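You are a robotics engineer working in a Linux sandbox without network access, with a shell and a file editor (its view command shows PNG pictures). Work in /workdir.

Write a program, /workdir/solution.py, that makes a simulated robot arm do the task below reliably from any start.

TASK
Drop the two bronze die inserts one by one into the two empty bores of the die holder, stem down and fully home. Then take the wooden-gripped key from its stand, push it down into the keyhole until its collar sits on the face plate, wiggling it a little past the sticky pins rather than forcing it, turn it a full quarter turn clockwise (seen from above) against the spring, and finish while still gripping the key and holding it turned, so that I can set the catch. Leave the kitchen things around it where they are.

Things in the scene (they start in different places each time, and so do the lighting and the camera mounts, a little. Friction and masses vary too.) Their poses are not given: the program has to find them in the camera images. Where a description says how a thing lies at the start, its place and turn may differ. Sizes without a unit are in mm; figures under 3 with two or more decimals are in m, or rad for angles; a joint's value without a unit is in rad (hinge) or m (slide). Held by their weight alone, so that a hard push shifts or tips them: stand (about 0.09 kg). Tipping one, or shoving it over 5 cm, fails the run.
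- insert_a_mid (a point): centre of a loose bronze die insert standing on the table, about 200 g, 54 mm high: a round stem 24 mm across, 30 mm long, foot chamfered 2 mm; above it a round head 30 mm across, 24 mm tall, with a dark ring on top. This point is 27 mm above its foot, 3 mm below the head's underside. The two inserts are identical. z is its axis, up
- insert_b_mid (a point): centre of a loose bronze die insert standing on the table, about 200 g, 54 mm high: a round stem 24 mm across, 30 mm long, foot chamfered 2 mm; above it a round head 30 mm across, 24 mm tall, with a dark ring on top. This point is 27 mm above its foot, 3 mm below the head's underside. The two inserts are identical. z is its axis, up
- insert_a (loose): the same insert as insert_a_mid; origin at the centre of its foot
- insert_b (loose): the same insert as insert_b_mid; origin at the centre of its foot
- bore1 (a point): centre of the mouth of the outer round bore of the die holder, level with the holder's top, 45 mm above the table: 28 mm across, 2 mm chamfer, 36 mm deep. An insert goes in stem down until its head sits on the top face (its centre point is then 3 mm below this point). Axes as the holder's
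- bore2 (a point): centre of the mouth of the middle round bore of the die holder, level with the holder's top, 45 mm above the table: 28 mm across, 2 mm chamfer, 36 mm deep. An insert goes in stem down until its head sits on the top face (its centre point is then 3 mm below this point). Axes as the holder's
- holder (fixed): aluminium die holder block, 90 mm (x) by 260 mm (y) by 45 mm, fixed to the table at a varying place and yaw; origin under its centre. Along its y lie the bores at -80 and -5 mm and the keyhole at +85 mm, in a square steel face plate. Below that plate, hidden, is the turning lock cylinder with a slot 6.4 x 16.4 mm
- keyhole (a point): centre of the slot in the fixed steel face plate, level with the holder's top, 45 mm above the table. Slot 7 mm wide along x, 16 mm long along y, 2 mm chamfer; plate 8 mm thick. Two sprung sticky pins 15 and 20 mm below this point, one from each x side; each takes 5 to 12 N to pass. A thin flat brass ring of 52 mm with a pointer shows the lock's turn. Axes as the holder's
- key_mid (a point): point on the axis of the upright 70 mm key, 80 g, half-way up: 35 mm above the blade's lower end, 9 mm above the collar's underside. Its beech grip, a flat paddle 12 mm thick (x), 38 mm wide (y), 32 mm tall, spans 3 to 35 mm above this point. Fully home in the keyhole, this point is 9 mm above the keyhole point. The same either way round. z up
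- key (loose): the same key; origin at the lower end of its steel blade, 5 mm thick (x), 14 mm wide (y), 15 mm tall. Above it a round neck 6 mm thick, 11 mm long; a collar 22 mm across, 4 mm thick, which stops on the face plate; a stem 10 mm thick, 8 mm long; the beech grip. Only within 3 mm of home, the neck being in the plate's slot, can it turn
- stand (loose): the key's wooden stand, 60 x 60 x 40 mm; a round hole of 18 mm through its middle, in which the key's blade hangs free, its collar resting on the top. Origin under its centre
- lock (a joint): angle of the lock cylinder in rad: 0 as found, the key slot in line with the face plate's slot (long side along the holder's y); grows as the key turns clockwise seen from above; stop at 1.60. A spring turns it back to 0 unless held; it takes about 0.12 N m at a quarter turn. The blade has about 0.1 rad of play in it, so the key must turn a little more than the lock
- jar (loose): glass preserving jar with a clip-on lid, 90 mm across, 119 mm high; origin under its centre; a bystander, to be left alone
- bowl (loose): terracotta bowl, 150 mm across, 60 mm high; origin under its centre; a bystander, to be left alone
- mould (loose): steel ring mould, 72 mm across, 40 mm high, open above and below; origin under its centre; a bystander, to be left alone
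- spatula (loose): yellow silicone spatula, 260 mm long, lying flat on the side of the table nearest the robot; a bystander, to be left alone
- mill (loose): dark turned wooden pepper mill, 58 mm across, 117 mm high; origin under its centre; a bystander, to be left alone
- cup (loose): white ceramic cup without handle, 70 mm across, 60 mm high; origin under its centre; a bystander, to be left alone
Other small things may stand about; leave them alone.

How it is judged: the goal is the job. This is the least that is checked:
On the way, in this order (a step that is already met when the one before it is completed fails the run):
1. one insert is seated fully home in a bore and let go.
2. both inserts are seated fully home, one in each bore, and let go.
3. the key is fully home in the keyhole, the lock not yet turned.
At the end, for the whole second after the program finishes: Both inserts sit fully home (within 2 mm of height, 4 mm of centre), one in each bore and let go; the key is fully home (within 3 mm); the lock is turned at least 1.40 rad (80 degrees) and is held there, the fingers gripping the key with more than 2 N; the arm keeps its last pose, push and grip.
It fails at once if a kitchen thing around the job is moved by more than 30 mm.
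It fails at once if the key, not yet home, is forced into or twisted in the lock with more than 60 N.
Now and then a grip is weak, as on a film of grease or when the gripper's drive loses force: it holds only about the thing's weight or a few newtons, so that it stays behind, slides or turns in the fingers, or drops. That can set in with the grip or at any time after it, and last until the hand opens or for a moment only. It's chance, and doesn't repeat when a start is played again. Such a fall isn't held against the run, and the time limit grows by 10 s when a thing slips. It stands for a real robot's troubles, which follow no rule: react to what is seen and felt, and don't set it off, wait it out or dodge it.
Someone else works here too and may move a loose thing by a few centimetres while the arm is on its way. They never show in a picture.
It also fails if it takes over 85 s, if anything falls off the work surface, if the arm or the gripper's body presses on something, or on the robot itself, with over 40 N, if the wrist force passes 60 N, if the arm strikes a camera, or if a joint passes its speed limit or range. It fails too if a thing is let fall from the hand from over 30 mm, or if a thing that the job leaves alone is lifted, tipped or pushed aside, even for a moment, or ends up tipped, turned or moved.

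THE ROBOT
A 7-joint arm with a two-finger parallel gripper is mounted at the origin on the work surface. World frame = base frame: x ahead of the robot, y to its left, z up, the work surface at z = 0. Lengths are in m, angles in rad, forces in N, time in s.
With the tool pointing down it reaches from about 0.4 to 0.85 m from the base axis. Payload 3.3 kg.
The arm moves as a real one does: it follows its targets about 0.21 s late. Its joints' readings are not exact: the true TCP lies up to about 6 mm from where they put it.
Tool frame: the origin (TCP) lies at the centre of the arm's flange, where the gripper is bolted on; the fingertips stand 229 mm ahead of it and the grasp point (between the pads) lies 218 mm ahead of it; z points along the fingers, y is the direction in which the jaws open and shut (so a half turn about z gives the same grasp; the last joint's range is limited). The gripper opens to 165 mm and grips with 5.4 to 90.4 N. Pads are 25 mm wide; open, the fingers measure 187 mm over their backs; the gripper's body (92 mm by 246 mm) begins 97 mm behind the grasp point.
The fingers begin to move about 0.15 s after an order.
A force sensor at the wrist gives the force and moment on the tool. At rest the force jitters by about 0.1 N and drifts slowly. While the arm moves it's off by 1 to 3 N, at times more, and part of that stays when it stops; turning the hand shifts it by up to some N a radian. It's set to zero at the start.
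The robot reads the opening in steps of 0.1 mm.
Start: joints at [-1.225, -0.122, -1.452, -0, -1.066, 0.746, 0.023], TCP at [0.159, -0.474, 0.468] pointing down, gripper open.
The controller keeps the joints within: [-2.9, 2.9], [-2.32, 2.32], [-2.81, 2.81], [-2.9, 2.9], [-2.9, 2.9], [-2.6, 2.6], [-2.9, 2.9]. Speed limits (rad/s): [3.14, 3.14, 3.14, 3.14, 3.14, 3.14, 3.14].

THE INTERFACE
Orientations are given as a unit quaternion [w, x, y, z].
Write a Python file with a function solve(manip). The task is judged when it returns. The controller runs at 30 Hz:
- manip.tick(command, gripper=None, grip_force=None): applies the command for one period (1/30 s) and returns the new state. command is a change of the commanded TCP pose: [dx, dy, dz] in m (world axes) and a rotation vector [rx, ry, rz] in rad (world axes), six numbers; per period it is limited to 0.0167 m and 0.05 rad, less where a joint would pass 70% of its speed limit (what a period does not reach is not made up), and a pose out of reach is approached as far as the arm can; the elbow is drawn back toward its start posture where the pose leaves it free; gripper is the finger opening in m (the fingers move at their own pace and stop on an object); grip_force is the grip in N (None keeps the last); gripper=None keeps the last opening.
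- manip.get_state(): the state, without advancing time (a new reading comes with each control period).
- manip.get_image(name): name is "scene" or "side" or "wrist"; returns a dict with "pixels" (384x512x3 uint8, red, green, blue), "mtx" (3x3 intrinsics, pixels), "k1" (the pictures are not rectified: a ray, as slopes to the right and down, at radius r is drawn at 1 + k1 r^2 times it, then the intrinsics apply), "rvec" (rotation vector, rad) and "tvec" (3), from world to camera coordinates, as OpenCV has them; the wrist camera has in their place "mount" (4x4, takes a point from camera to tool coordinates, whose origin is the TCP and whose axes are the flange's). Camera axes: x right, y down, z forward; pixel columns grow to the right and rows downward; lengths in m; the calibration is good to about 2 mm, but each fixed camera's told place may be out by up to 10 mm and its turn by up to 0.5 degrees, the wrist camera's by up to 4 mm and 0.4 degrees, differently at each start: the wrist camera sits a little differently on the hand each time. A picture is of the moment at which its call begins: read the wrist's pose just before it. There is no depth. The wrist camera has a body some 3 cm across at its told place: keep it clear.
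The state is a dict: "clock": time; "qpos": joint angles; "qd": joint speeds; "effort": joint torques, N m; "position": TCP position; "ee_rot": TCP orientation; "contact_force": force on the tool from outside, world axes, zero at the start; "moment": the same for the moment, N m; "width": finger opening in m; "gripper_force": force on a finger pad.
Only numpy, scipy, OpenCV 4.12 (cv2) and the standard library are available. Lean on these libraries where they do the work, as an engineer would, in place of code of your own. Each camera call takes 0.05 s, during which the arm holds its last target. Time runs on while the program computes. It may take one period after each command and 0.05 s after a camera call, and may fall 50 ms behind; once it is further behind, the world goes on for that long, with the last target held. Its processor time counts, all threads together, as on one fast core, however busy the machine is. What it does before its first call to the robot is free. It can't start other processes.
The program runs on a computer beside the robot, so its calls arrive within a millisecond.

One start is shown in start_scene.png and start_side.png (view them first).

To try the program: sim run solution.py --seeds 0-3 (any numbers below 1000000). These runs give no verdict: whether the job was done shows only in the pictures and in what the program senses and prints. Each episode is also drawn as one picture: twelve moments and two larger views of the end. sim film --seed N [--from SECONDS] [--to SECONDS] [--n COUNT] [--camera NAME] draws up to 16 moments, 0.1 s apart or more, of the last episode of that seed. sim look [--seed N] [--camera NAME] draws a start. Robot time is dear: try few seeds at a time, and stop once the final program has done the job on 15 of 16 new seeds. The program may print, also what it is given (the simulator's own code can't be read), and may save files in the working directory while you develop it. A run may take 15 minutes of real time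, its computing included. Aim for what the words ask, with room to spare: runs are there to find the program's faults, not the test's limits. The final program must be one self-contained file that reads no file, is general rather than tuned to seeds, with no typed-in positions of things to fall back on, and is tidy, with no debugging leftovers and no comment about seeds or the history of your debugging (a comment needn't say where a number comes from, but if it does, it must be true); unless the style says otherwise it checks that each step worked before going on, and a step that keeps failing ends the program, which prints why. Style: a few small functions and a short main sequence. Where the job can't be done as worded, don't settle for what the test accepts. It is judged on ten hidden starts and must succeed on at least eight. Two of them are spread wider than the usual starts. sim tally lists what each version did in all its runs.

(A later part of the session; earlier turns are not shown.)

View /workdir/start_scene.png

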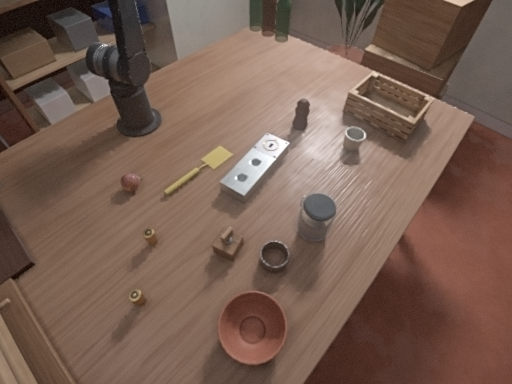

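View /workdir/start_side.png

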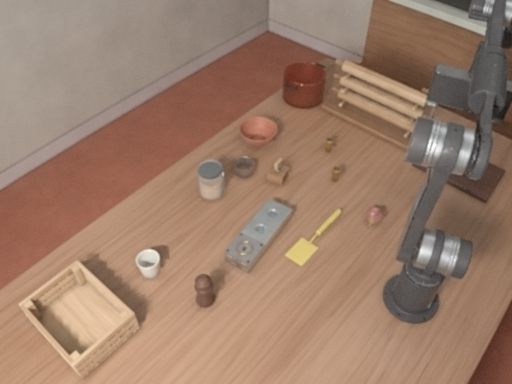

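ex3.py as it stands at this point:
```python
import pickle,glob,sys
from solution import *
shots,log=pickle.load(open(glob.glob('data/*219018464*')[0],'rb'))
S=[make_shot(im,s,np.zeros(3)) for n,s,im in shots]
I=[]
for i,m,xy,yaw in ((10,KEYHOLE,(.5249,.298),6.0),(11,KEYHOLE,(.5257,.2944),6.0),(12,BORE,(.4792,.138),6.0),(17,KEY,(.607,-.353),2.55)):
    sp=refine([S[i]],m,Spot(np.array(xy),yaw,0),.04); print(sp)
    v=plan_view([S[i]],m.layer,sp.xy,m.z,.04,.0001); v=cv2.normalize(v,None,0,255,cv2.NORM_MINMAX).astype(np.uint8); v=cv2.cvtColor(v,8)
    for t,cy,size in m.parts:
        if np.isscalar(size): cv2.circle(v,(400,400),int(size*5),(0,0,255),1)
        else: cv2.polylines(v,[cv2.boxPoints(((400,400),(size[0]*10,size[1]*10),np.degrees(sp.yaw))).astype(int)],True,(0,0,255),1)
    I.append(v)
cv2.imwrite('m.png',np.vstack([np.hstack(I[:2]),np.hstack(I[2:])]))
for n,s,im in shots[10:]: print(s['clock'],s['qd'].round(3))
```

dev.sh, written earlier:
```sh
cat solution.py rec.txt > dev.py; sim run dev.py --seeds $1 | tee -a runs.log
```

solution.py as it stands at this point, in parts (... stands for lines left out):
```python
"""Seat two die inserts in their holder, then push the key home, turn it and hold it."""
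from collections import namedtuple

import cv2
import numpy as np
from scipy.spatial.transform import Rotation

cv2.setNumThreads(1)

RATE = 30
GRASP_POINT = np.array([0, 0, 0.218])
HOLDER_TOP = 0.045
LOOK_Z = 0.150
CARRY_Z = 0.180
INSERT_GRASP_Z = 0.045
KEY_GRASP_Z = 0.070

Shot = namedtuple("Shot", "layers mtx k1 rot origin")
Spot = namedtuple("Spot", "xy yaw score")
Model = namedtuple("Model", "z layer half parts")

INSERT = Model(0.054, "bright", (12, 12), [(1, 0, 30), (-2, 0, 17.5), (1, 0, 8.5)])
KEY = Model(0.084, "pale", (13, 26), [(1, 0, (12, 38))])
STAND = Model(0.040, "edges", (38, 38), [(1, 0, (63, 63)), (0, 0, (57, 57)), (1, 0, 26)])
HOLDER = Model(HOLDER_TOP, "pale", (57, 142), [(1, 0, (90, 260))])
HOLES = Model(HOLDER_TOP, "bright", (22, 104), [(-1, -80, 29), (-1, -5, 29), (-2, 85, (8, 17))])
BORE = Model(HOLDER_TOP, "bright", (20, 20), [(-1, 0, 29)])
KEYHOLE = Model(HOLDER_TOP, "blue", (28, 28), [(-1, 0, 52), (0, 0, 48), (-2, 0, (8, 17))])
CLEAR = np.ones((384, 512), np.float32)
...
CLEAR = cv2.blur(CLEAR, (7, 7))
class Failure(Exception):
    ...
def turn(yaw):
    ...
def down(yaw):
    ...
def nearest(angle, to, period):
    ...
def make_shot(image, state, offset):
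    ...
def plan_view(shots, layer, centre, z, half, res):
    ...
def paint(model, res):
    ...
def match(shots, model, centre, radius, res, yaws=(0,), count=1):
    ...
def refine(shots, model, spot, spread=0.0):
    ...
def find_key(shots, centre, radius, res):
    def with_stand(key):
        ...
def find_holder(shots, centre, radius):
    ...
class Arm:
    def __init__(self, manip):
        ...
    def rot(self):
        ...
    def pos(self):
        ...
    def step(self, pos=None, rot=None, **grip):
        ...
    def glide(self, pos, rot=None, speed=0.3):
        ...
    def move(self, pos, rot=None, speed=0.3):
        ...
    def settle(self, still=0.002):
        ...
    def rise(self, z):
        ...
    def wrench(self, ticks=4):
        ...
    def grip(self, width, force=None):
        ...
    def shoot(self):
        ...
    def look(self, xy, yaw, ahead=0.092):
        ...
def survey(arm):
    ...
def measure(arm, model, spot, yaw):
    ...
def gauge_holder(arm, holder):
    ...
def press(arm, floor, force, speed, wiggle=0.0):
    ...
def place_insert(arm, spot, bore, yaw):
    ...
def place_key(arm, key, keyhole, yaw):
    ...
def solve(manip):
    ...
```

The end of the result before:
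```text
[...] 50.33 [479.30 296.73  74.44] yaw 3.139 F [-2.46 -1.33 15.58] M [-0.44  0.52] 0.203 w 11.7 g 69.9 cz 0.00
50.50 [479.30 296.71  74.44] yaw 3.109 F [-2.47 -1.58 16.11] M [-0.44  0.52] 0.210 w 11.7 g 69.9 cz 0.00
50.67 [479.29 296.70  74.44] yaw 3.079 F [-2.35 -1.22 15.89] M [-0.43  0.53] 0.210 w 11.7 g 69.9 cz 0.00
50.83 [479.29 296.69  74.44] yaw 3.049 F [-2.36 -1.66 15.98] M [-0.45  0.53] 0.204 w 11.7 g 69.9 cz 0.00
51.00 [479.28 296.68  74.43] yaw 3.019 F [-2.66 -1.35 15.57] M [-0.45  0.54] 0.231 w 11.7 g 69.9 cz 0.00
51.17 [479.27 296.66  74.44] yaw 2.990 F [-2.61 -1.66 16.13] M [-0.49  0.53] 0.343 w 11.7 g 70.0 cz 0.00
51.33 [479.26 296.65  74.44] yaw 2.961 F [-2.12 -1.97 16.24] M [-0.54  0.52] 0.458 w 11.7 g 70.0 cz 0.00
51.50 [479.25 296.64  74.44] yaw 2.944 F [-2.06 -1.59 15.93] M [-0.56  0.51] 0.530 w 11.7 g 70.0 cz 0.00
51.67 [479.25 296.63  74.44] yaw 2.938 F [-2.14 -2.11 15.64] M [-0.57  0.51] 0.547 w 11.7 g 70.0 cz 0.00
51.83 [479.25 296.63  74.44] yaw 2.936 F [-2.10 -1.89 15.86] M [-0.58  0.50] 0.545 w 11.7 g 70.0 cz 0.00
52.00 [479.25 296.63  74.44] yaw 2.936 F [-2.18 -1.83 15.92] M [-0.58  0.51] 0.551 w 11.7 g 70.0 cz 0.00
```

```bash
cd /workdir; cat > ex3.py <<'E'
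import pickle,glob,sys
from solution import *
np.set_printoptions(precision=2,suppress=True,linewidth=200)
I=[];K=[]
for f in sorted(glob.glob('data/run*'))[1:]:
  shots,log=pickle.load(open(f,'rb'))
  S=[make_shot(im,s,np.zeros(3)) for n,s,im in shots]
  h=find_holder(S[:10],np.array([.55,-.05]),.45)
  for i in (10,11):
    sp=match([S[i]],KEYHOLE,h.xy+.085*turn(h.yaw)[:,1],.02,.001,[h.yaw])[0]
    P=[]
    for sx in(-1,1):
      for sy in (-1,1):
        q=match([S[i]],Model(.045,'bright',(6,6),[(-1,0,7)]),sp.xy+turn(h.yaw)@(sx*.037,sy*.037),.005,.0001)[0]; P.append((q.xy-sp.xy)@turn(h.yaw)*1000)
    P=np.array(P); print(f[-13:],i,P.mean(0),(P-P.mean(0)).ravel())
    v=plan_view([S[i]],'bright',sp.xy,.045,.055,.00033); I.append(cv2.normalize(v,None,0,255,cv2.NORM_MINMAX).astype(np.uint8))
  s=S[-1]; k=find_key([s],s.origin[:2],.06,.001)
  K.append(np.vstack([cv2.normalize(plan_view([s],l,k.xy,.084,.055/2,.00033/2),None,0,255,cv2.NORM_MINMAX).astype(np.uint8) for l in('bright','pale','edges')]))
cv2.imwrite('m.png',np.vstack([np.hstack(I[::2]),np.hstack(I[1::2]),np.hstack(K)]))
E
python3 ex3.py
```

View /workdir/m.png

```text
219376232.pkl 10 [-0.24  0.33] [-36.93 -37.06 -37.2   36.77  37.21 -36.82  36.92  37.11]
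219376232.pkl 11 [-0.09  0.98] [-37.03 -37.08 -37.08  36.7   37.29 -36.7   36.82  37.09]
219387540.pkl 10 [0.4 0.8] [-37.68 -37.49 -37.62  37.51  37.72 -37.57  37.58  37.54]
219387540.pkl 11 [-0.19  1.04] [-37.79 -37.58 -37.72  37.52  37.82 -37.48  37.68  37.53]
219409840.pkl 10 [ 0.23 -3.85] [-37.27 -37.33 -37.48  37.12  37.47 -37.17  37.28  37.38]
219409840.pkl 11 [0.28 1.47] [-37.39 -37.53 -37.72  37.35  37.65 -37.44  37.46  37.62]
219420856.pkl 10 [-0.2  -1.04] [-37.19 -37.31 -37.41  37.38  37.29 -37.45  37.32  37.38]
219420856.pkl 11 [-0.14  0.25] [-37.41 -37.71 -37.52  37.36  37.4  -37.43  37.54  37.78]
219656345.pkl 10 [-0.38  0.07] [-37.13 -38.21 -38.52  36.88  38.47 -36.88  37.18  38.22]
219656345.pkl 11 [-0.67  1.45] [-37.22 -38.62 -38.47  37.18  38.45 -36.98  37.24  38.42]
219660644.pkl 10 [-1.25 -3.03] [-37.66 -36.7  -36.99  37.58  36.93 -37.54  37.72  36.65]
219660644.pkl 11 [0.55 2.05] [-37.61 -36.74 -36.93  37.54  36.8  -37.7   37.74  36.91]
```

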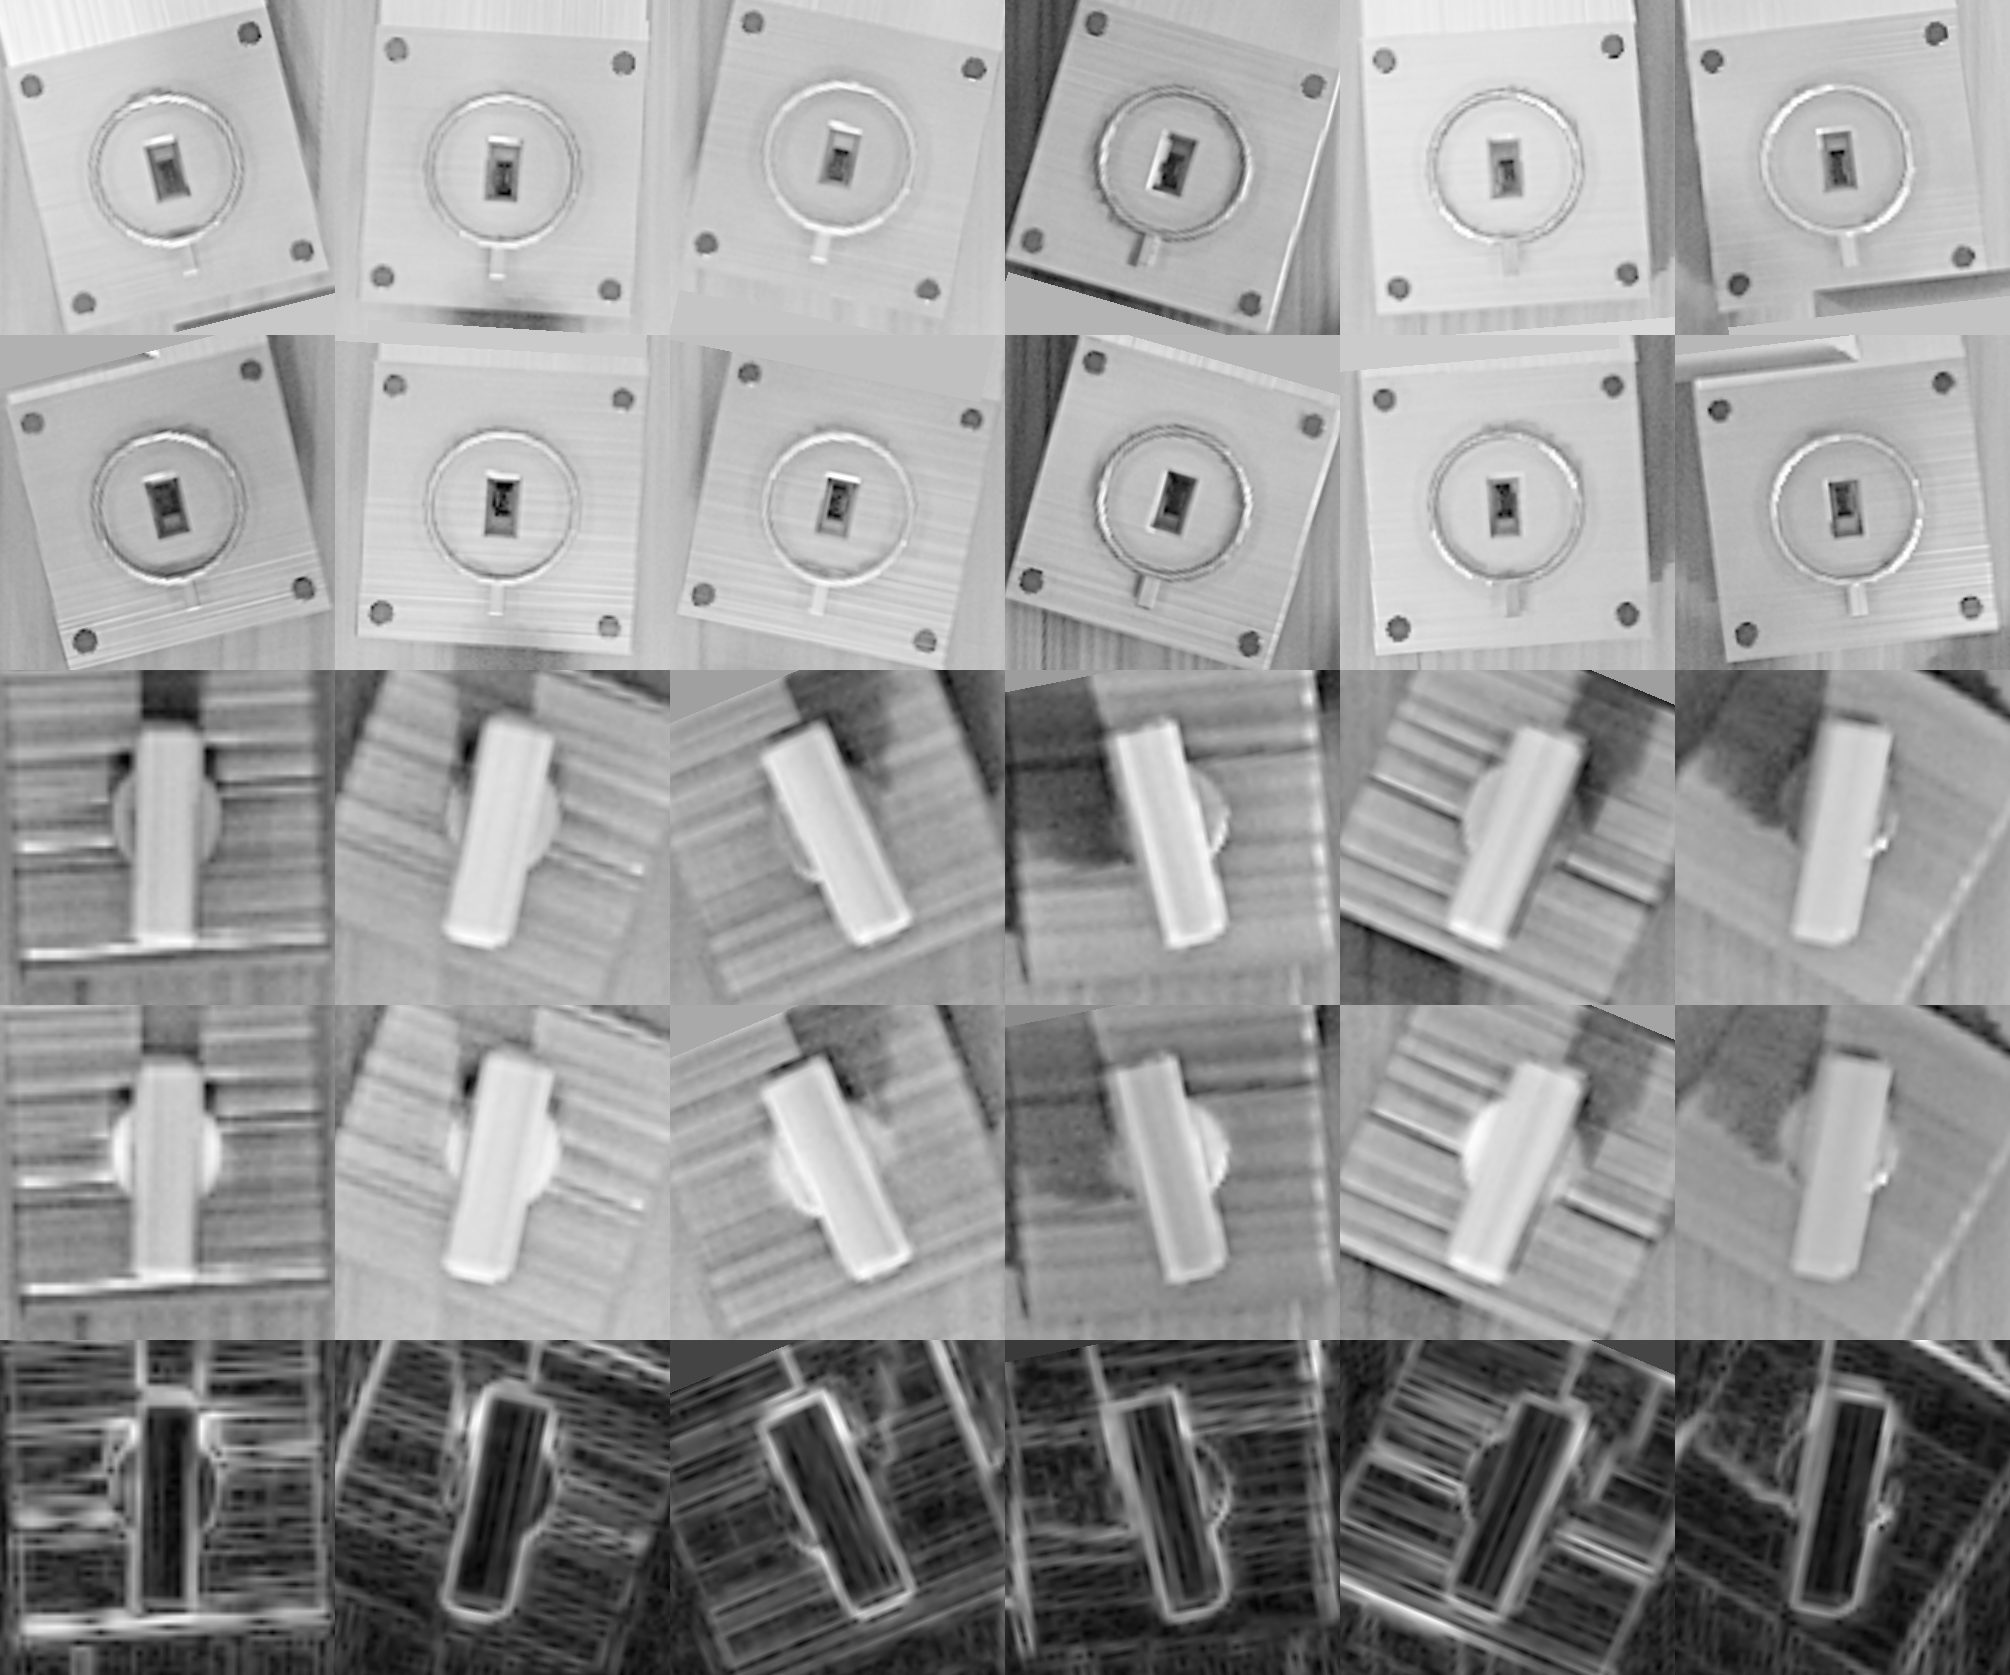

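```bash
cd /workdir; cat > solution.py <<'E'
"""Seat two die inserts in their holder, then push the key home, turn it and hold it.

Everything is found in the wrist camera's pictures, by matching flat models to views from
above. Hand positions are those of the grasp point, between the pads.
"""
from collections import namedtuple

import cv2
import numpy as np
from scipy.spatial.transform import Rotation

cv2.setNumThreads(1)

RATE = 30
GRASP_POINT = np.array([0, 0, 0.218])
WORKSPACE = np.array([0.55, -0.05]), 0.45   # centre and half-width of the searched area
LOOK_Z = 0.150                              # the fingertips clear the tallest kitchen thing
CARRY_Z = 0.180                             # so does whatever they carry
HOLDER_TOP = 0.045
TRIES = 5

Shot = namedtuple("Shot", "layers mtx k1 rot origin")
Spot = namedtuple("Spot", "xy yaw score")
Holder = namedtuple("Holder", "bores keyhole hand_yaw")

# How a face at height z looks from above in one layer of the picture. In mm: half the window,
# and patches of (tone, x, y, size), the size being a diameter or a rectangle's sides.
Model = namedtuple("Model", "z layer half patches")
INSERT_TOP = Model(0.054, "bright", (12, 12), [(1, 0, 0, 30), (-2, 0, 0, 17.5), (1, 0, 0, 8.5)])
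KEY_TOP = Model(0.084, "pale", (13, 26), [(1, 0, 0, (12, 38))])
KEY_TOP_CLOSE = Model(0.084, "bright", (9, 22), [(1, 0, 0, (11, 36))])
STAND = Model(0.040, "edges", (38, 38), [(1, 0, 0, (63, 63)), (0, 0, 0, (57, 57)), (1, 0, 0, 26)])
BLOCK = Model(HOLDER_TOP, "pale", (57, 142), [(1, 0, 0, (90, 260))])
HOLES = Model(HOLDER_TOP, "bright", (22, 104), [(-1, 0, -80, 29), (-1, 0, -5, 29), (-2, 0, 85, (8, 17))])
BORE = Model(HOLDER_TOP, "bright", (20, 20), [(-1, 0, 0, 29)])
SCREWS = Model(0.047, "bright", (42, 42), [(-1, x, y, 7) for x in (-37, 37) for y in (-37, 37)])

# How a part is held: height of the grasp point as the part stands at the start, how far the
# part reaches below and above that point, its thickness, the opening for it, the grip force.
Part = namedtuple("Part", "grasp_z below above thickness opening force")
INSERT = Part(0.045, 0.045, 0.009, 0.030, 0.046, 60)
KEY = Part(0.070, 0.056, 0.014, 0.012, 0.034, 70)

# The pixels that the gripper and its bracket leave free.
UNHIDDEN = np.ones((384, 512), np.float32)
UNHIDDEN[248:] = UNHIDDEN[146:, 161:302] = 0
UNHIDDEN = cv2.blur(UNHIDDEN, (7, 7))


class Failure(Exception):
    """The job cannot go on."""


class Setback(Exception):
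    """A step went wrong in a way that another try may mend."""


def turn(yaw):
    return np.array([[np.cos(yaw), -np.sin(yaw)], [np.sin(yaw), np.cos(yaw)]])


def down(yaw):
    return Rotation.from_euler("xz", [np.pi, yaw])


def nearest(angle, to, period):
    return to + (angle - to + period / 2) % period - period / 2


def bearing(xy):
    return np.arctan2(xy[1], xy[0])


def steps(count, span=np.pi):
    return np.arange(count) * span / count


# ---------------------------------------------------------------- seeing

def make_shot(image, state, camera_offset):
    hand = Rotation.from_quat(state["ee_rot"], scalar_first=True).as_matrix()
    r, g, b = cv2.split(cv2.log(image["pixels"].astype(np.float32) + 12))
    bright = 0.3 * r + 0.6 * g + 0.1 * b
    slope = cv2.magnitude(cv2.Sobel(bright, -1, 1, 0), cv2.Sobel(bright, -1, 0, 1))
    layers = {"bright": bright, "edges": np.sqrt(slope), "pale": 2.5 * b + 0.5 * g - 2 * r,
              "red": r - g, "yellow": g - b}
    mount = image["mount"]
    origin = state["position"] + hand @ (mount[:3, 3] + camera_offset)
    return Shot(layers, image["mtx"], image["k1"], hand @ mount[:3, :3], origin)


def plan_view(shots, layer, centre, z, half, res):
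    """Blend the shots on the level z, favouring steep rays. Columns run along x, rows along y."""
    axis = np.float32(np.arange(-round(half / res), round(half / res) + 1) * res)
    total = weights = 0
    for shot in shots:
        dx, dy, dz = np.float32(np.r_[centre, z] - shot.origin)
        dx, dy = dx + axis, dy + axis[:, None]
        right, below, ahead = (a * dx + b * dy + c * dz for a, b, c in np.float32(shot.rot.T))
        r2 = (right ** 2 + below ** 2) / ahead ** 2
        gain = (1 + np.float32(shot.k1) * r2) / ahead
        (fx, _, cx), (_, fy, cy), _ = np.float32(shot.mtx)
        u, v = cx + fx * gain * right, cy + fy * gain * below
        steepness = dz ** 2 / (dx ** 2 + dy ** 2 + dz ** 2)
        weight = cv2.remap(UNHIDDEN, u, v, cv2.INTER_LINEAR) * (r2 < 2) * steepness ** 5
        total = total + weight * cv2.remap(shot.layers[layer], u, v, cv2.INTER_LINEAR)
        weights = weights + weight
    seen = weights > 1e-4
    view = total / np.maximum(weights, 1e-9)
    return (view - np.median(view[seen])) * seen if seen.any() else view * 0


def paint(model, res):
    size = [2 * round(half / 1000 / res) + 1 for half in model.half]
    x, y = np.meshgrid(*((np.arange(3 * n) - (3 * n - 1) / 2) * 1000 * res / 3 for n in size))
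    image = np.zeros(x.shape, np.float32)
    for tone, cx, cy, extent in model.patches:
        if np.isscalar(extent):
            image[np.hypot(x - cx, y - cy) < extent / 2] = tone
        else:
            image[(abs(x - cx) < extent[0] / 2) & (abs(y - cy) < extent[1] / 2)] = tone
    image = cv2.resize(image, size, interpolation=cv2.INTER_AREA)
    return image - image.mean()


def match(shots, model, centre, radius, res, yaws=(0,), count=1):
    """The best few separate places for a model, by correlation; faint patterns score low."""
    template = paint(model, res)
    h, w = template.shape
    view = plan_view(shots, model.layer, centre, model.z, radius + res * np.hypot(h, w) / 2, res)
    n = round(radius / res)
    found = []
    for yaw in yaws:
        warp = np.c_[turn(yaw), len(view) // 2 - turn(yaw) @ (n + w // 2, n + h // 2)]
        image = cv2.warpAffine(view, warp, (2 * n + w, 2 * n + h),
                               flags=cv2.INTER_LINEAR | cv2.WARP_INVERSE_MAP)
        variance = cv2.blur(image ** 2, (w, h)) - cv2.blur(image, (w, h)) ** 2
        variance = variance[h // 2:-(h // 2), w // 2:-(w // 2)] + 0.01
        scores = cv2.matchTemplate(image, template, cv2.TM_CCORR)
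        scores /= np.sqrt(variance * h * w * (template ** 2).sum())
        for _ in range(count):
            _, score, _, at = cv2.minMaxLoc(scores)
            found.append(Spot(centre + turn(yaw) @ (np.array(at) - n) * res, yaw, score))
            cv2.circle(scores, at, round(0.025 / res), -1, -1)
    spots = []
    for spot in sorted(found, key=lambda s: -s.score):
        if all(np.linalg.norm(spot.xy - other.xy) > 0.025 for other in spots):
            spots.append(spot)
    return spots[:count]


def refine(shots, model, spot, swing=0.0):
    yaws = spot.yaw + np.arange(-swing, swing + 1e-6, 0.015)
    return match(shots, model, spot.xy, 0.004, 0.00025, yaws)[0]


def find_holder(shots):
    block = match(shots, BLOCK, *WORKSPACE, 0.006, steps(24))[0]
    yaws = block.yaw + np.linspace(-0.1, 0.1, 11)
    return match(shots, HOLES, block.xy, 0.015, 0.002, np.r_[yaws, yaws + np.pi])[0]


def find_insert(shots, holder, centre, radius, res):
    """The clearest insert standing on the table, or None."""
    for spot in match(shots, INSERT_TOP, centre, radius, res, count=5):
        if spot.score > 0.55 and not over_holder(spot.xy, holder):
            print("  insert", spot)
            return spot


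def find_key(shots, centre, radius, res):
    """The clearest paddle with the stand's outline under it, or None."""
    def with_stand(key):
        stand = match(shots, STAND, key.xy, 0.008, 0.0015, steps(15, np.pi / 2))[0]
        return key._replace(score=key.score * max(stand.score, 0))
    keys = match(shots, KEY_TOP, centre, radius, res, steps(16), 8 if len(shots) > 1 else 2)
    key = max(map(with_stand, keys), key=lambda s: s.score)
    print("  key", key)
    return key if key.score > 0.1 else None


def over_holder(xy, holder):
    along, across = (xy - holder.bores[0]) @ turn(holder.hand_yaw)
    return abs(along) < 0.135 and abs(across) < 0.045


def roomiest_yaw(shots, xy, preferred):
    """The hand's yaw that puts the fingers beside xy over the most table-coloured ground."""
    red, yellow = (plan_view(shots, layer, xy, 0.03, 0.15, 0.003) for layer in ("red", "yellow"))
    clutter = cv2.GaussianBlur(np.hypot(red, yellow), (0, 0), 2.5)

    def cost(yaw):
        fingers = (np.rint(50 + side * turn(yaw)[:, 1]).astype(int) for side in (-14, 14))
        return sum(clutter[row, col] for col, row in fingers) + 0.03 * abs(yaw - preferred)
    return min(preferred + np.linspace(-1.8, 0.3, 8), key=cost)


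# ---------------------------------------------------------------- moving and feeling

class Arm:
    def __init__(self, manip):
        self.manip = manip
        self.state = manip.get_state()
        self.goal, self.goal_rot = self.pos, self.rot
        self.camera_offset = np.zeros(3)
        self.overview = []

    @property
    def rot(self):
        return Rotation.from_quat(self.state["ee_rot"], scalar_first=True)

    @property
    def pos(self):
        return self.state["position"] + self.rot.apply(GRASP_POINT)

    @property
    def wrench(self):
        return np.r_[self.state["contact_force"], self.state["moment"]]

    def step(self, pos=None, rot=None, **grip):
        pos = self.goal if pos is None else np.asarray(pos, float)
        rot = self.goal_rot if rot is None else rot
        shift = pos - rot.apply(GRASP_POINT) - self.goal + self.goal_rot.apply(GRASP_POINT)
        self.state = self.manip.tick(np.r_[shift, (rot * self.goal_rot.inv()).as_rotvec()], **grip)
        self.goal, self.goal_rot = pos, rot

    def glide(self, pos, rot=None, speed=0.3):
        """Move smoothly to a pose, yielding after every period."""
        start, start_rot = self.goal, self.goal_rot
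        shift = np.asarray(pos) - start
        spin = np.zeros(3) if rot is None else (rot * start_rot.inv()).as_rotvec()
        length = np.linalg.norm(shift) + GRASP_POINT[2] * np.linalg.norm(spin[:2])
        seconds = max(length / speed, 1.7 * np.sqrt(length), np.linalg.norm(spin) / 0.95, 0.1)
        for u in np.linspace(0, 1, int(seconds * RATE) + 2)[1:]:
            u = u * u * (3 - 2 * u)
            self.step(start + u * shift, Rotation.from_rotvec(u * spin) * start_rot)
            yield

    def move(self, pos, rot=None, speed=0.3):
        for _ in self.glide(pos, rot, speed):
            pass

    def move_z(self, z, speed=0.3):
        self.move([*self.goal[:2], z], speed=speed)

    def settle(self, speed=0.005):
        for _ in range(RATE):
            before = self.pos
            self.step()
            if np.linalg.norm(self.pos - before) * RATE < speed and abs(self.state["qd"]).max() < 10 * speed:
                return

    def tare(self):
        readings = []
        for _ in range(4):
            self.step()
            readings.append(self.wrench)
        return np.mean(readings, 0)

    def descend(self, z, speed, limit):
        """Go straight down to z; False if more than `limit` N is felt on the way."""
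        zero = self.wrench[2]
        for _ in range(4 * RATE):
            self.step([*self.goal[:2], max(z, self.goal[2] - speed / RATE)])
            if self.wrench[2] - zero > limit:
                self.step([*self.goal[:2], self.pos[2]])
                return False
            if self.pos[2] < z + 0.001:
                return True
        return False

    def fingers(self, width, force=None):
        widths = []
        while len(widths) < 9 or (np.ptp(widths[-3:]) > 0.0002 and len(widths) < 2 * RATE):
            self.step(gripper=width, grip_force=force)
            widths.append(self.state["width"])

    def holds(self, part):
        return abs(self.state["width"] - part.thickness) < 0.004

    def holds_firmly(self, part):
        return self.holds(part) and self.state["gripper_force"] > part.force / 2

    def shoot(self):
        state = self.manip.get_state()
        return make_shot(self.manip.get_image("wrist"), state, self.camera_offset)

    def look(self, xy, yaw, ahead=0.092):
        """A shot from nearly straight above xy, with the hand `ahead` of it, out of the way."""
        if self.goal[2] < LOOK_Z - 0.001:
            self.move_z(LOOK_Z)
        self.move([*(xy + turn(yaw) @ (ahead, -0.012)), LOOK_Z], down(yaw))
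        self.settle(0.008)
        return [self.shoot()]

    def survey(self):
        """Sweep the camera across the workspace and keep the shots as the overview."""
        side = np.sign(self.goal_rot.apply([1, 0, 0])[1])
        ends = sorted(0.13 * side + np.array([-0.43, 0.29]), key=lambda y: abs(y - self.goal[1]))
        self.step(gripper=0.03)
        self.move_z(max(self.goal[2], LOOK_Z))
        self.move([0.53, ends[0], 0.28], down(side * np.pi / 2))
        self.settle(0.001)
        self.goal, self.goal_rot = self.pos, self.rot
        self.overview, last = [self.shoot()], self.pos
        for _ in self.glide([0.53, ends[1], 0.28], down(side * np.pi / 2)):
            if np.linalg.norm(self.pos - last) > 0.08:
                self.overview.append(self.shoot())
                last = self.pos
        self.settle(0.05)
        self.overview.append(self.shoot())


# ---------------------------------------------------------------- steps of the job

def persist(name, step, *args):
    for attempt in range(TRIES):
        try:
            return step(*args, attempt)
        except Setback as setback:
            print(f"{name}, try {attempt + 1}: {setback}")
    raise Failure(f"{name} failed {TRIES} times")


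def measure(arm, model, spot, yaw, ahead):
    shots = arm.look(spot.xy, yaw, ahead)
    found = refine(shots, model, match(shots, model, spot.xy, 0.025, 0.001, [spot.yaw])[0], 0.03)
    print("  measure", found)
    if found.score < 0.25:
        raise Setback("the holder is not where the survey put it")
    return found.xy


def gauge_holder(arm, attempt):
    """Find bores and keyhole. Seeing the face plate from opposite sides calibrates the camera."""
    arm.survey()
    block = find_holder(arm.overview)
    if block.score < 0.45:
        raise Setback("no holder in sight")
    along = turn(block.yaw)[:, 1]
    plate = block._replace(xy=block.xy + 0.085 * along)
    yaw = nearest(bearing(along), bearing(plate.xy) + 1.27 * np.pi, np.pi)
    other_yaw = max(yaw - 3.1, bearing(plate.xy) + np.pi - 2.6)
    first, second = (measure(arm, SCREWS, plate, y, 0.107) for y in (other_yaw, yaw))
    error = np.linalg.solve(turn(other_yaw) - turn(yaw), first - second)
    arm.camera_offset += (-error[0], error[1], 0)
    keyhole = second - turn(yaw) @ error
    span = keyhole - measure(arm, BORE, plate._replace(xy=keyhole - 0.165 * along), yaw, 0.092)
    print("  error", error, "span", np.linalg.norm(span))
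    if abs(np.linalg.norm(span) - 0.165) > 0.004:
        raise Setback("bore and keyhole are not the right distance apart")
    bores = [keyhole - span * 90 / 165, keyhole - span]
    return Holder(bores, keyhole, nearest(bearing(span), yaw, np.pi))


def pick(arm, part, xy, yaw):
    """Grip a standing part and lift it; if the grip is weak at once, put it back."""
    arm.move([*xy, part.grasp_z + 0.075], down(yaw))
    arm.move_z(part.grasp_z + part.above + 0.020)
    if not arm.descend(part.grasp_z, 0.05, 10):
        raise Setback("the fingers met something on the way down")
    arm.fingers(0, part.force)
    if not arm.holds(part):
        arm.fingers(part.opening)
        raise Setback("the fingers missed")
    for _ in arm.glide([*xy, CARRY_Z], speed=0.11):
        if not arm.holds_firmly(part) and arm.pos[2] < part.grasp_z + 0.015:
            arm.move_z(part.grasp_z + 0.01)
            arm.settle(0.02)
            if arm.holds(part):
                arm.descend(part.grasp_z, 0.02, 6)
            arm.fingers(part.opening)
            raise Setback("the grip is weak")


def carry(arm, part, xy, yaw):
    """Bring the held part to just above the holder."""
    for goal in [*xy, CARRY_Z], [*xy, HOLDER_TOP + part.below + 0.012]:
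        for _ in arm.glide(goal, down(yaw)):
            if arm.state["width"] < part.thickness - 0.004:
                arm.step(gripper=part.opening)
                raise Setback("it slipped out of the fingers")
    arm.settle(0.01)


def enter(arm, part, xy, hop, speed):
    """Lower the held part 8 mm into its hole, trying spots around xy while it meets the rim."""
    mouth = HOLDER_TOP + part.below
    for offset in [(0, 0)] + [turn(angle) @ (hop, 0) for angle in np.pi / 3 * np.array([0, 3, 1, 4, 2, 5])]:
        arm.move([*(xy + offset), arm.goal[2]])
        if arm.descend(mouth - 0.008, speed, 10):
            return
        print("  rim", arm.pos)
        arm.move_z(arm.pos[2] + 0.005)
        arm.settle(0.01)
    raise Failure("the part in the hand does not go into its hole")


def locate(arm, find, what, attempt):
    """A part's place in the overview, which is renewed once it has misled."""
    spot = find(arm.overview, *WORKSPACE, 0.002)
    if spot is None:
        arm.survey()
        spot = find(arm.overview, *WORKSPACE, 0.002)
    if spot is None:
        raise Failure(f"no {what} is standing where it can be seen")
    return spot


def fill_bore(arm, holder, bore, taken, attempt):
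    def find(shots, *area):
        for spot in match(shots, INSERT_TOP, *area, count=5):
            if spot.score > 0.55 and not over_holder(spot.xy, holder) and (len(shots) == 1 or all(np.linalg.norm(spot.xy - t) > 0.02 for t in taken)):
                print("  insert", spot)
                return spot
    spot = locate(arm, find, "insert", attempt)
    yaw = roomiest_yaw(arm.overview, spot.xy, holder.hand_yaw) - attempt // 2 % 2 * np.pi / 2
    arm.step(gripper=INSERT.opening)
    shots = arm.look(spot.xy, yaw)
    close = find(shots, spot.xy, 0.06, 0.001)
    if close is None:
        arm.survey()
        raise Setback("the insert has gone from its place")
    pick(arm, INSERT, refine(shots, INSERT_TOP, close).xy, yaw)
    carry(arm, INSERT, bore, holder.hand_yaw)
    enter(arm, INSERT, bore, 0.005, 0.025)
    arm.descend(INSERT.grasp_z + HOLDER_TOP - 0.031, 0.035, 6)
    arm.fingers(INSERT.opening)
    shots = arm.look(bore, holder.hand_yaw)
    top = match(shots, INSERT_TOP._replace(z=HOLDER_TOP + 0.024), bore, 0.015, 0.0005)[0]
    print("  seated", top, top.xy - bore, arm.state["clock"])
    if top.score < 0.55 or np.linalg.norm(top.xy - bore) > 0.004:
        raise Setback("the insert is not seen in its bore")
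    taken.append(spot.xy)


def fetch_key(arm, holder, attempt):
    def grasp_yaw(key):
        return nearest(key.yaw + np.pi / 2, bearing(key.xy) + 1.25 * np.pi, np.pi)
    key = locate(arm, find_key, "key", attempt)
    arm.step(gripper=KEY.opening)
    for _ in range(3):
        aim, yaw = key.xy, grasp_yaw(key)
        shots = arm.look(aim, yaw)
        key = find_key(shots, aim, 0.06, 0.001)
        if key is None:
            arm.survey()
            raise Setback("the key has gone from its place")
        if np.linalg.norm(key.xy - aim) < 0.012:
            break
    key = refine(shots, KEY_TOP_CLOSE, key, 0.15)
    print("  key", key)
    pick(arm, KEY, key.xy, nearest(key.yaw + np.pi / 2, yaw, np.pi))
    carry(arm, KEY, holder.keyhole, holder.hand_yaw)
    enter(arm, KEY, holder.keyhole, 0.0025, 0.014)


def push_home(arm, yaw, floor, force):
    """Wiggle the key down, yielding sideways, until it stops; False if the hand sinks to `floor`."""
    zero, heights = arm.tare()[:3], []
    for tick in range(6 * RATE):
        felt = arm.wrench[:3] - zero
        velocity = 0.001 * (felt - np.clip(felt, -2, 2))
        velocity[2] = np.clip(0.0012 * (felt[2] - force), -0.01, 0.01)
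        arm.step(arm.goal + velocity / RATE, down(yaw + 0.03 * np.sin(2 * np.pi * 1.5 * tick / RATE)))
        heights = heights + [arm.pos[2]] if felt[2] > 0.75 * force else []
        stopped = len(heights) > 10 and heights[-10] - heights[-1] < 0.0003
        if stopped or arm.pos[2] < floor:
            break
    print("  pushed", stopped, arm.pos, felt, arm.state["clock"])
    arm.move(arm.pos - (0, 0, 0.0005), down(yaw))
    return stopped


def turn_to_stop(arm, yaw, zero):
    """Turn clockwise until the torque jumps, slowly where that is likely; returns the angle."""
    angle = 0
    while angle < 2.0 and arm.wrench[5] - zero < 0.32 and arm.holds_firmly(KEY):
        angle += np.interp(angle, [0.25, 0.6, 1.3, 1.7], [0.35, 1.1, 1.1, 0.25]) / RATE
        arm.step(rot=down(yaw - angle))
    return -(arm.rot * down(yaw).inv()).as_rotvec()[2]


def work_lock(arm, holder, attempt):
    yaw, home = holder.hand_yaw, HOLDER_TOP + KEY.below - 0.026
    if attempt:
        arm.move(arm.pos, down(yaw))
        arm.settle()
        arm.fingers(KEY.opening)
        arm.move_z(home + 0.006)
        arm.settle()
        arm.fingers(0, KEY.force)
    if not arm.holds(KEY):
        raise Failure("the key is no longer between the fingers")
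    zero = arm.tare()[5]
    if not push_home(arm, yaw, home - 0.005, min(22 + 5 * attempt, 32)):
        raise Setback("the key slides in the fingers")
    angle = turn_to_stop(arm, yaw, zero)
    arm.move(arm.goal, down(yaw - angle + 0.03))
    arm.settle()
    torque = arm.tare()[5] - zero
    print("  turned", angle, torque, arm.wrench, arm.state["clock"])
    if not (1.62 < angle < 1.9 and torque > 0.06 and arm.holds_firmly(KEY)):
        raise Setback(f"the key is not held at the lock's stop ({angle:.2f} rad, {torque:.2f} N m)")


def solve(manip):
    arm = Arm(manip)
    try:
        holder = persist("finding the holder", gauge_holder, arm)
        taken = []
        for bore in holder.bores:
            persist("seating an insert", fill_bore, arm, holder, bore, taken)
        persist("bringing the key", fetch_key, arm, holder)
        persist("working the lock", work_lock, arm, holder)
        print("Done: both inserts are seated and the key is held turned.")
    except Failure as failure:
        print("Stopped:", failure)
E
sh dev.sh 1-8 | grep -v "drawn"| sed 's/np.float64//g; s/array//g'
```

```text
seed 1: ran (62.72 s, 0.48 s of it while the program computed)
  peaks (forces smoothed over 0.04 s; joint_speed as a share of its limit): {'wrist_N': 28.22, 'joint_speed': 0.5}
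  printed:
      measure Spot(xy=([0.4609, 0.3363]), yaw=(0.28179938779914937), score=0.35085514187812805)
      measure Spot(xy=([0.4568, 0.3327]), yaw=(0.28179938779914937), score=0.37324386835098267)
      measure Spot(xy=([0.5048, 0.176 ]), yaw=(0.3117993877991494), score=0.8642134666442871)
      error [ 0.0011 -0.0025] span 0.165
      insert Spot(xy=([ 0.556, -0.118]), yaw=0, score=0.7566200494766235)
      insert Spot(xy=([ 0.552, -0.12 ]), yaw=0, score=0.751252293586731)
      seated Spot(xy=([0.4839, 0.248 ]), yaw=0, score=0.7097302079200745) [0. 0.] 23.1833
      insert Spot(xy=([ 0.45, -0.24]), yaw=0, score=0.6472264528274536)
      insert Spot(xy=([ 0.447, -0.242]), yaw=0, score=0.7547903656959534)
      seated Spot(xy=([0.5048, 0.176 ]), yaw=0, score=0.7083300948143005) [0. 0.] 35.3833
      key Spot(xy=([ 0.6949, -0.193 ]), yaw=(2.945243112740431), score=0.2943010329860023)
      key Spot(xy=([ 0.6921, -0.1965]), yaw=(2.945243112740431), score=0.23135650399252938)
      key Spot(xy=([ 0.6919, -0.1965]), yaw=(2.8852431127404308), score=0.7434096932411194)
      pushed True [0.4595 0.3347 0.0742] [-2.0122 -2.0229 24.43  ] 48.3833
      turned 1.7916084562675214 0.05251248611323664 [ 0.9077  2.2707 11.919   0.0464  0.0642  0.0183] 52.3167
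    working the lock, try 1: the key is not held at the lock's stop (1.79 rad, 0.05 N m)
      pushed True [0.4601 0.3343 0.0806] [-5.5844 -2.7346 28.4662] 57.45
      turned 1.8011416617198137 0.11832005105288307 [-0.7161  1.2846  5.6589 -0.2767  0.3358  0.0805] 61.4167
    Done: both inserts are seated and the key is held turned.
    data/run_220650484.pkl
seed 2: ran (60.03 s, 0.52 s of it while the program computed)
  peaks (forces smoothed over 0.04 s; joint_speed as a share of its limit): {'wrist_N': 25.78, 'joint_speed': 0.5}; upsets: ['insert_a was moved 19 mm at 15.0 s']
  printed:
      measure Spot(xy=([0.6494, 0.2482]), yaw=(0.2017993877991494), score=0.49890682101249695)
      measure Spot(xy=([0.6542, 0.2449]), yaw=(0.2017993877991494), score=0.4429740309715271)
      measure Spot(xy=([0.6856, 0.0853]), yaw=(0.1867993877991494), score=0.8891233801841736)
      error [0.0022 0.002 ] span 0.16474800266907455
      insert Spot(xy=([ 0.526, -0.248]), yaw=0, score=0.8653218746185303)
      insert Spot(xy=([ 0.528, -0.253]), yaw=0, score=0.8872459530830383)
      seated Spot(xy=([0.6697, 0.1586]), yaw=0, score=0.9056795239448547) [-0.0005  0.    ] 23.5167
      insert Spot(xy=([ 0.338, -0.328]), yaw=0, score=0.8450107574462891)
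      insert Spot(xy=([ 0.358, -0.34 ]), yaw=0, score=0.8993944525718689)
      seated Spot(xy=([0.6851, 0.0853]), yaw=0, score=0.9006499648094177) [-0.0005  0.    ] 36.25
      key Spot(xy=([ 0.611 , -0.2896]), yaw=(2.748893571891069), score=0.26192948968433605)
      key Spot(xy=([ 0.6131, -0.2948]), yaw=(2.748893571891069), score=0.18932588589971466)
      key Spot(xy=([ 0.6132, -0.2951]), yaw=(2.703893571891069), score=0.7630473971366882)
    bringing the key, try 1: the grip is weak
      key Spot(xy=([ 0.611 , -0.2896]), yaw=(2.748893571891069), score=0.26192948968433605)
      key Spot(xy=([ 0.6131, -0.2948]), yaw=(2.748893571891069), score=0.17580378241997785)
      key Spot(xy=([ 0.6129, -0.2952]), yaw=(2.703893571891069), score=0.7420185804367065)
      pushed True [0.6522 0.2468 0.075 ] [-5.261  -1.7498 25.7327] 54.8
      turned 1.7914720335151277 0.10331883523863762 [-0.8137  0.5649  9.4628  0.0084  0.226   0.0869] 58.7333
    Done: both inserts are seated and the key is held turned.
    data/run_220676844.pkl
seed 3: ran (69.58 s, 0.86 s of it while the program computed)
  peaks (forces smoothed over 0.04 s; joint_speed as a share of its limit): {'wrist_N': 28.78, 'joint_speed': 0.5}; upsets: ['insert_a was moved 25 mm at 12.4 s']
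  printed:
      measure Spot(xy=([0.4783, 0.2961]), yaw=(0.06), score=0.42653346061706543)
      measure Spot(xy=([0.4787, 0.2976]), yaw=(0.06), score=0.3814360797405243)
      measure Spot(xy=([0.4884, 0.1326]), yaw=(0.06), score=0.910146951675415)
      error [-0.0007  0.0003] span 0.1645
      insert Spot(xy=([ 0.506, -0.182]), yaw=0, score=0.7807753086090088)
      insert Spot(xy=([ 0.506, -0.182]), yaw=0, score=0.8261632919311523)
      seated Spot(xy=([0.4839, 0.2073]), yaw=0, score=0.851040244102478) [0. 0.] 23.3333
      insert Spot(xy=([ 0.424, -0.388]), yaw=0, score=0.7247942090034485)
      insert Spot(xy=([ 0.412, -0.365]), yaw=0, score=0.8052469491958618)
      seated Spot(xy=([0.4884, 0.1326]), yaw=0, score=0.8581300973892212) [0. 0.] 36.1
      key Spot(xy=([ 0.5345, -0.2896]), yaw=(0.19634954084936207), score=0.24233263186681242)
      key Spot(xy=([ 0.5339, -0.2918]), yaw=(0.19634954084936207), score=0.15301887858571384)
      key Spot(xy=([ 0.5338, -0.2913]), yaw=(0.21134954084936192), score=0.7607475519180298)
    bringing the key, try 1: the grip is weak
      key Spot(xy=([ 0.5345, -0.2896]), yaw=(0.19634954084936207), score=0.24233263186681242)
      key Spot(xy=([ 0.5348, -0.2916]), yaw=(0.19634954084936207), score=0.17110187572792945)
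      key Spot(xy=([ 0.5345, -0.2912]), yaw=(0.21134954084936192), score=0.7746869921684265)
      pushed True [0.4789 0.297  0.0745] [-2.2449 -1.9816 24.5944] 55.2417
      turned 1.7832377356136286 0.03515735520921268 [-0.192   0.4149 12.8049  0.0513  0.0645  0.0261] 59.1083
    working the lock, try 1: the key is not held at the lock's stop (1.78 rad, 0.04 N m)
      pushed True [0.4793 0.2968 0.0806] [-5.123  -2.9296 28.5036] 64.3083
      turned 1.7931934140955095 0.12907685108214445 [-1.2374 -0.4421  6.0291 -0.2122  0.3671  0.1207] 68.275
    Done: both inserts are seated and the key is held turned.
    data/run_220684216.pkl
seed 4: ran (60.14 s, 0.54 s of it while the program computed)
  peaks (forces smoothed over 0.04 s; joint_speed as a share of its limit): {'wrist_N': 30.03, 'joint_speed': 0.49}
  printed:
      measure Spot(xy=([0.572, 0.19 ]), yaw=(6.041385919380437), score=0.4111210107803345)
      measure Spot(xy=([0.5725, 0.192 ]), yaw=(6.041385919380437), score=0.3545840084552765)
      measure Spot(xy=([0.5327, 0.0318]), yaw=(6.011385919380436), score=0.887536346912384)
      error [-0.001  0.   ] span 0.16399269151088228
      insert Spot(xy=([ 0.612, -0.034]), yaw=0, score=0.807684063911438)
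      insert Spot(xy=([ 0.612, -0.035]), yaw=0, score=0.8354958295822144)
      seated Spot(xy=([0.5507, 0.1042]), yaw=0, score=0.8199911713600159) [0. 0.] 22.0833
      insert Spot(xy=([ 0.434, -0.386]), yaw=0, score=0.7391374111175537)
      insert Spot(xy=([ 0.433, -0.386]), yaw=0, score=0.824521005153656)
      seated Spot(xy=([0.5327, 0.0318]), yaw=0, score=0.8096250295639038) [0. 0.] 34.1167
      key Spot(xy=([ 0.614, -0.112]), yaw=(0.0), score=0.243872522420979)
      key Spot(xy=([ 0.614, -0.113]), yaw=(0.0), score=0.15256416245861004)
      key Spot(xy=([ 0.614 , -0.1125]), yaw=(0.029999999999999832), score=0.6646630167961121)
      pushed True [0.5724 0.1915 0.0749] [-4.1435  0.6049 25.7092] 45.6083
      turned 1.783222879640393 0.03239314214785097 [ 0.8977  1.413  14.7896  0.6192  0.1996 -0.0012] 49.5083
    working the lock, try 1: the key is not held at the lock's stop (1.78 rad, 0.03 N m)
      pushed True [0.5729 0.1909 0.0766] [-7.0647 -0.7536 29.0441] 54.9417
      turned 1.7835318720023148 0.08859896964033216 [-1.2391 -0.2402  9.4128  0.073   0.6607  0.0526] 58.8417
    Done: both inserts are seated and the key is held turned.
    data/run_220658449.pkl
seed 5: ran (52.07 s, 0.3 s of it while the program computed)
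  peaks (forces smoothed over 0.04 s; joint_speed as a share of its limit): {'wrist_N': 26.14, 'joint_speed': 0.49}
  printed:
      measure Spot(xy=([0.5184, 0.3075]), yaw=(6.157285613280012), score=0.5077201724052429)
      measure Spot(xy=([0.523 , 0.3145]), yaw=(6.157285613280012), score=0.4553588628768921)
      measure Spot(xy=([0.5009, 0.1477]), yaw=(6.157285613280012), score=0.8888767957687378)
      error [-0.0037  0.0019] span 0.16449932687712743
      insert Spot(xy=([ 0.426, -0.308]), yaw=0, score=0.9092225432395935)
      insert Spot(xy=([ 0.428, -0.305]), yaw=0, score=0.8857392072677612)
      seated Spot(xy=([0.5099, 0.2219]), yaw=0, score=0.8845444321632385) [0. 0.] 24.2333
      insert Spot(xy=([ 0.516, -0.132]), yaw=0, score=0.8007188439369202)
      insert Spot(xy=([ 0.518, -0.128]), yaw=0, score=0.8473221659660339)
      seated Spot(xy=([0.5009, 0.1477]), yaw=0, score=0.8584985733032227) [0. 0.] 35.5333
      key Spot(xy=([ 0.5794, -0.0645]), yaw=(0.19634954084936207), score=0.3468661491972025)
      key Spot(xy=([ 0.5812, -0.0632]), yaw=(0.19634954084936207), score=0.23044045517708156)
      key Spot(xy=([ 0.5817, -0.0631]), yaw=(0.18134954084936195), score=0.7502282857894897)
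      pushed True [0.5208 0.3114 0.0789] [-3.7008 -0.7342 24.693 ] 46.9
      turned 1.773492468230228 0.07283806967360341 [-1.185   0.5019 14.4107  0.3474  0.284  -0.0205] 50.7667
    Done: both inserts are seated and the key is held turned.
    data/run_220926037.pkl
seed 6: ran (59.42 s, 0.35 s of it while the program computed)
  peaks (forces smoothed over 0.04 s; joint_speed as a share of its limit): {'wrist_N': 27.41, 'joint_speed': 0.5}
  printed:
      measure Spot(xy=([0.5864, 0.147 ]), yaw=(-0.065), score=0.4630855917930603)
      measure Spot(xy=([0.589 , 0.1476]), yaw=(-0.065), score=0.46871188282966614)
      measure Spot(xy=([ 0.5763, -0.0171]), yaw=(-0.11), score=0.8949045538902283)
      error [-0.0004  0.0013] span 0.16475198918045106
      insert Spot(xy=([ 0.6 , -0.24]), yaw=0, score=0.8310449719429016)
      insert Spot(xy=([ 0.6  , -0.241]), yaw=0, score=0.8203413486480713)
      seated Spot(xy=([0.5814, 0.0577]), yaw=0, score=0.8491884469985962) [0. 0.] 22.4333
      insert Spot(xy=([ 0.426, -0.22 ]), yaw=0, score=0.7657356262207031)
      insert Spot(xy=([ 0.429, -0.22 ]), yaw=0, score=0.8368077874183655)
      seated Spot(xy=([ 0.5763, -0.0171]), yaw=0, score=0.8331539034843445) [0. 0.] 33.5333
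      key Spot(xy=([ 0.6687, -0.1329]), yaw=(0.39269908169872414), score=0.28241873403074)
      key Spot(xy=([ 0.669, -0.136]), yaw=(0.39269908169872414), score=0.1980927191754489)
      key Spot(xy=([ 0.6693, -0.1354]), yaw=(0.377699081698724), score=0.6790043115615845)
      pushed True [0.588  0.1475 0.0747] [-4.7004 -1.1785 25.8731] 44.95
      turned 1.7990797532274085 -0.004205359400031555 [-1.4728  0.7031 12.6452  0.3663  0.1557  0.0964] 48.9167
    working the lock, try 1: the key is not held at the lock's stop (1.80 rad, -0.00 N m)
      pushed True [0.5882 0.1475 0.0806] [-5.8397 -0.8328 27.1436] 54.0833
      turned 1.809213946758028 0.0858738114594682 [-1.7062 -1.8607  4.8145 -0.5629  0.1585  0.1931] 58.1167
    Done: both inserts are seated and the key is held turned.
    data/run_220971038.pkl
seed 7: ran (53.04 s, 0.84 s of it while the program computed)
  peaks (forces smoothed over 0.04 s; joint_speed as a share of its limit): {'wrist_N': 25.14, 'joint_speed': 0.49}
  printed:
      measure Spot(xy=([0.6671, 0.2271]), yaw=(6.127285613280011), score=0.4783370792865753)
      measure Spot(xy=([0.6656, 0.2273]), yaw=(6.127285613280011), score=0.41969388723373413)
      measure Spot(xy=([0.6407, 0.0649]), yaw=(6.097285613280012), score=0.9048228859901428)
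      error [-0.     -0.0007] span 0.16426907991802076
      insert Spot(xy=([ 0.344, -0.258]), yaw=0, score=0.8720943331718445)
      insert Spot(xy=([ 0.346, -0.258]), yaw=0, score=0.8883008360862732)
      seated Spot(xy=([0.6523, 0.1387]), yaw=0, score=0.8787644505500793) [0. 0.] 24.3833
      insert Spot(xy=([ 0.388, -0.16 ]), yaw=0, score=0.7521233558654785)
      insert Spot(xy=([ 0.39 , -0.161]), yaw=0, score=0.9058070182800293)
      seated Spot(xy=([0.6407, 0.0649]), yaw=0, score=0.8770230412483215) [0. 0.] 35.9833
      key Spot(xy=([ 0.513 , -0.1541]), yaw=(0.39269908169872414), score=0.21481787975641708)
      key Spot(xy=([ 0.5127, -0.1555]), yaw=(0.5890486225480862), score=0.21706937433521034)
      key Spot(xy=([ 0.512 , -0.1556]), yaw=(0.49904862254808613), score=0.7733085751533508)
      pushed True [0.6668 0.2273 0.0754] [-4.0941 -1.4682 24.3022] 47.875
      turned 1.7833591656714343 0.07169428772865316 [-0.5069  0.7065  9.9512 -0.0025  0.0162  0.0408] 51.7417
    Done: both inserts are seated and the key is held turned.
    data/run_220954372.pkl
seed 8: ran (61.13 s, 0.42 s of it while the program computed)
  peaks (forces smoothed over 0.04 s; joint_speed as a share of its limit): {'wrist_N': 28.49, 'joint_speed': 0.5}; upsets: ['insert_a was moved 16 mm at 12.6 s']
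  printed:
      measure Spot(xy=([0.581 , 0.2055]), yaw=(0.17589969389957472), score=0.5375128388404846)
      measure Spot(xy=([0.5815, 0.2046]), yaw=(0.17589969389957472), score=0.4699972867965698)
      measure Spot(xy=([0.611 , 0.0433]), yaw=(0.1608996938995747), score=0.8834689855575562)
      error [0.0005 0.0001] span 0.16449192849933872
      insert Spot(xy=([ 0.426, -0.128]), yaw=0, score=0.8207415342330933)
      insert Spot(xy=([ 0.428, -0.131]), yaw=0, score=0.84589684009552)
      seated Spot(xy=([0.597 , 0.1168]), yaw=0, score=0.8750560283660889) [-0.0005  0.    ] 22.6333
      insert Spot(xy=([ 0.452, -0.302]), yaw=0, score=0.7095490097999573)
      insert Spot(xy=([ 0.463, -0.291]), yaw=0, score=0.8614063858985901)
      seated Spot(xy=([0.6105, 0.0433]), yaw=0, score=0.8793777823448181) [-0.0005  0.    ] 34.5667
      key Spot(xy=([ 0.546, -0.27 ]), yaw=(0.0), score=0.2985348932070586)
      key Spot(xy=([ 0.546, -0.274]), yaw=(0.0), score=0.16643261767495332)
      key Spot(xy=([ 0.5465, -0.2735]), yaw=(-0.06000000000000008), score=0.7449687123298645)
      pushed True [0.5816 0.2054 0.0749] [-4.7075  0.1752 26.4084] 46.925
      turned 1.774992711625568 0.05294368152675359 [ 1.7872  3.2991 13.0595  0.9154  0.3537  0.0351] 50.7917
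    working the lock, try 1: the key is not held at the lock's stop (1.77 rad, 0.05 N m)
      pushed True [0.582  0.2054 0.0806] [-6.0784 -1.4378 26.9733] 55.8917
      turned 1.7852370168454075 0.14665626517144376 [ 0.4663 -0.8254  5.6247 -0.2364  0.5953  0.1206] 59.825
    Done: both inserts are seated and the key is held turned.
    data/run_221022565.pkl
8 run
```

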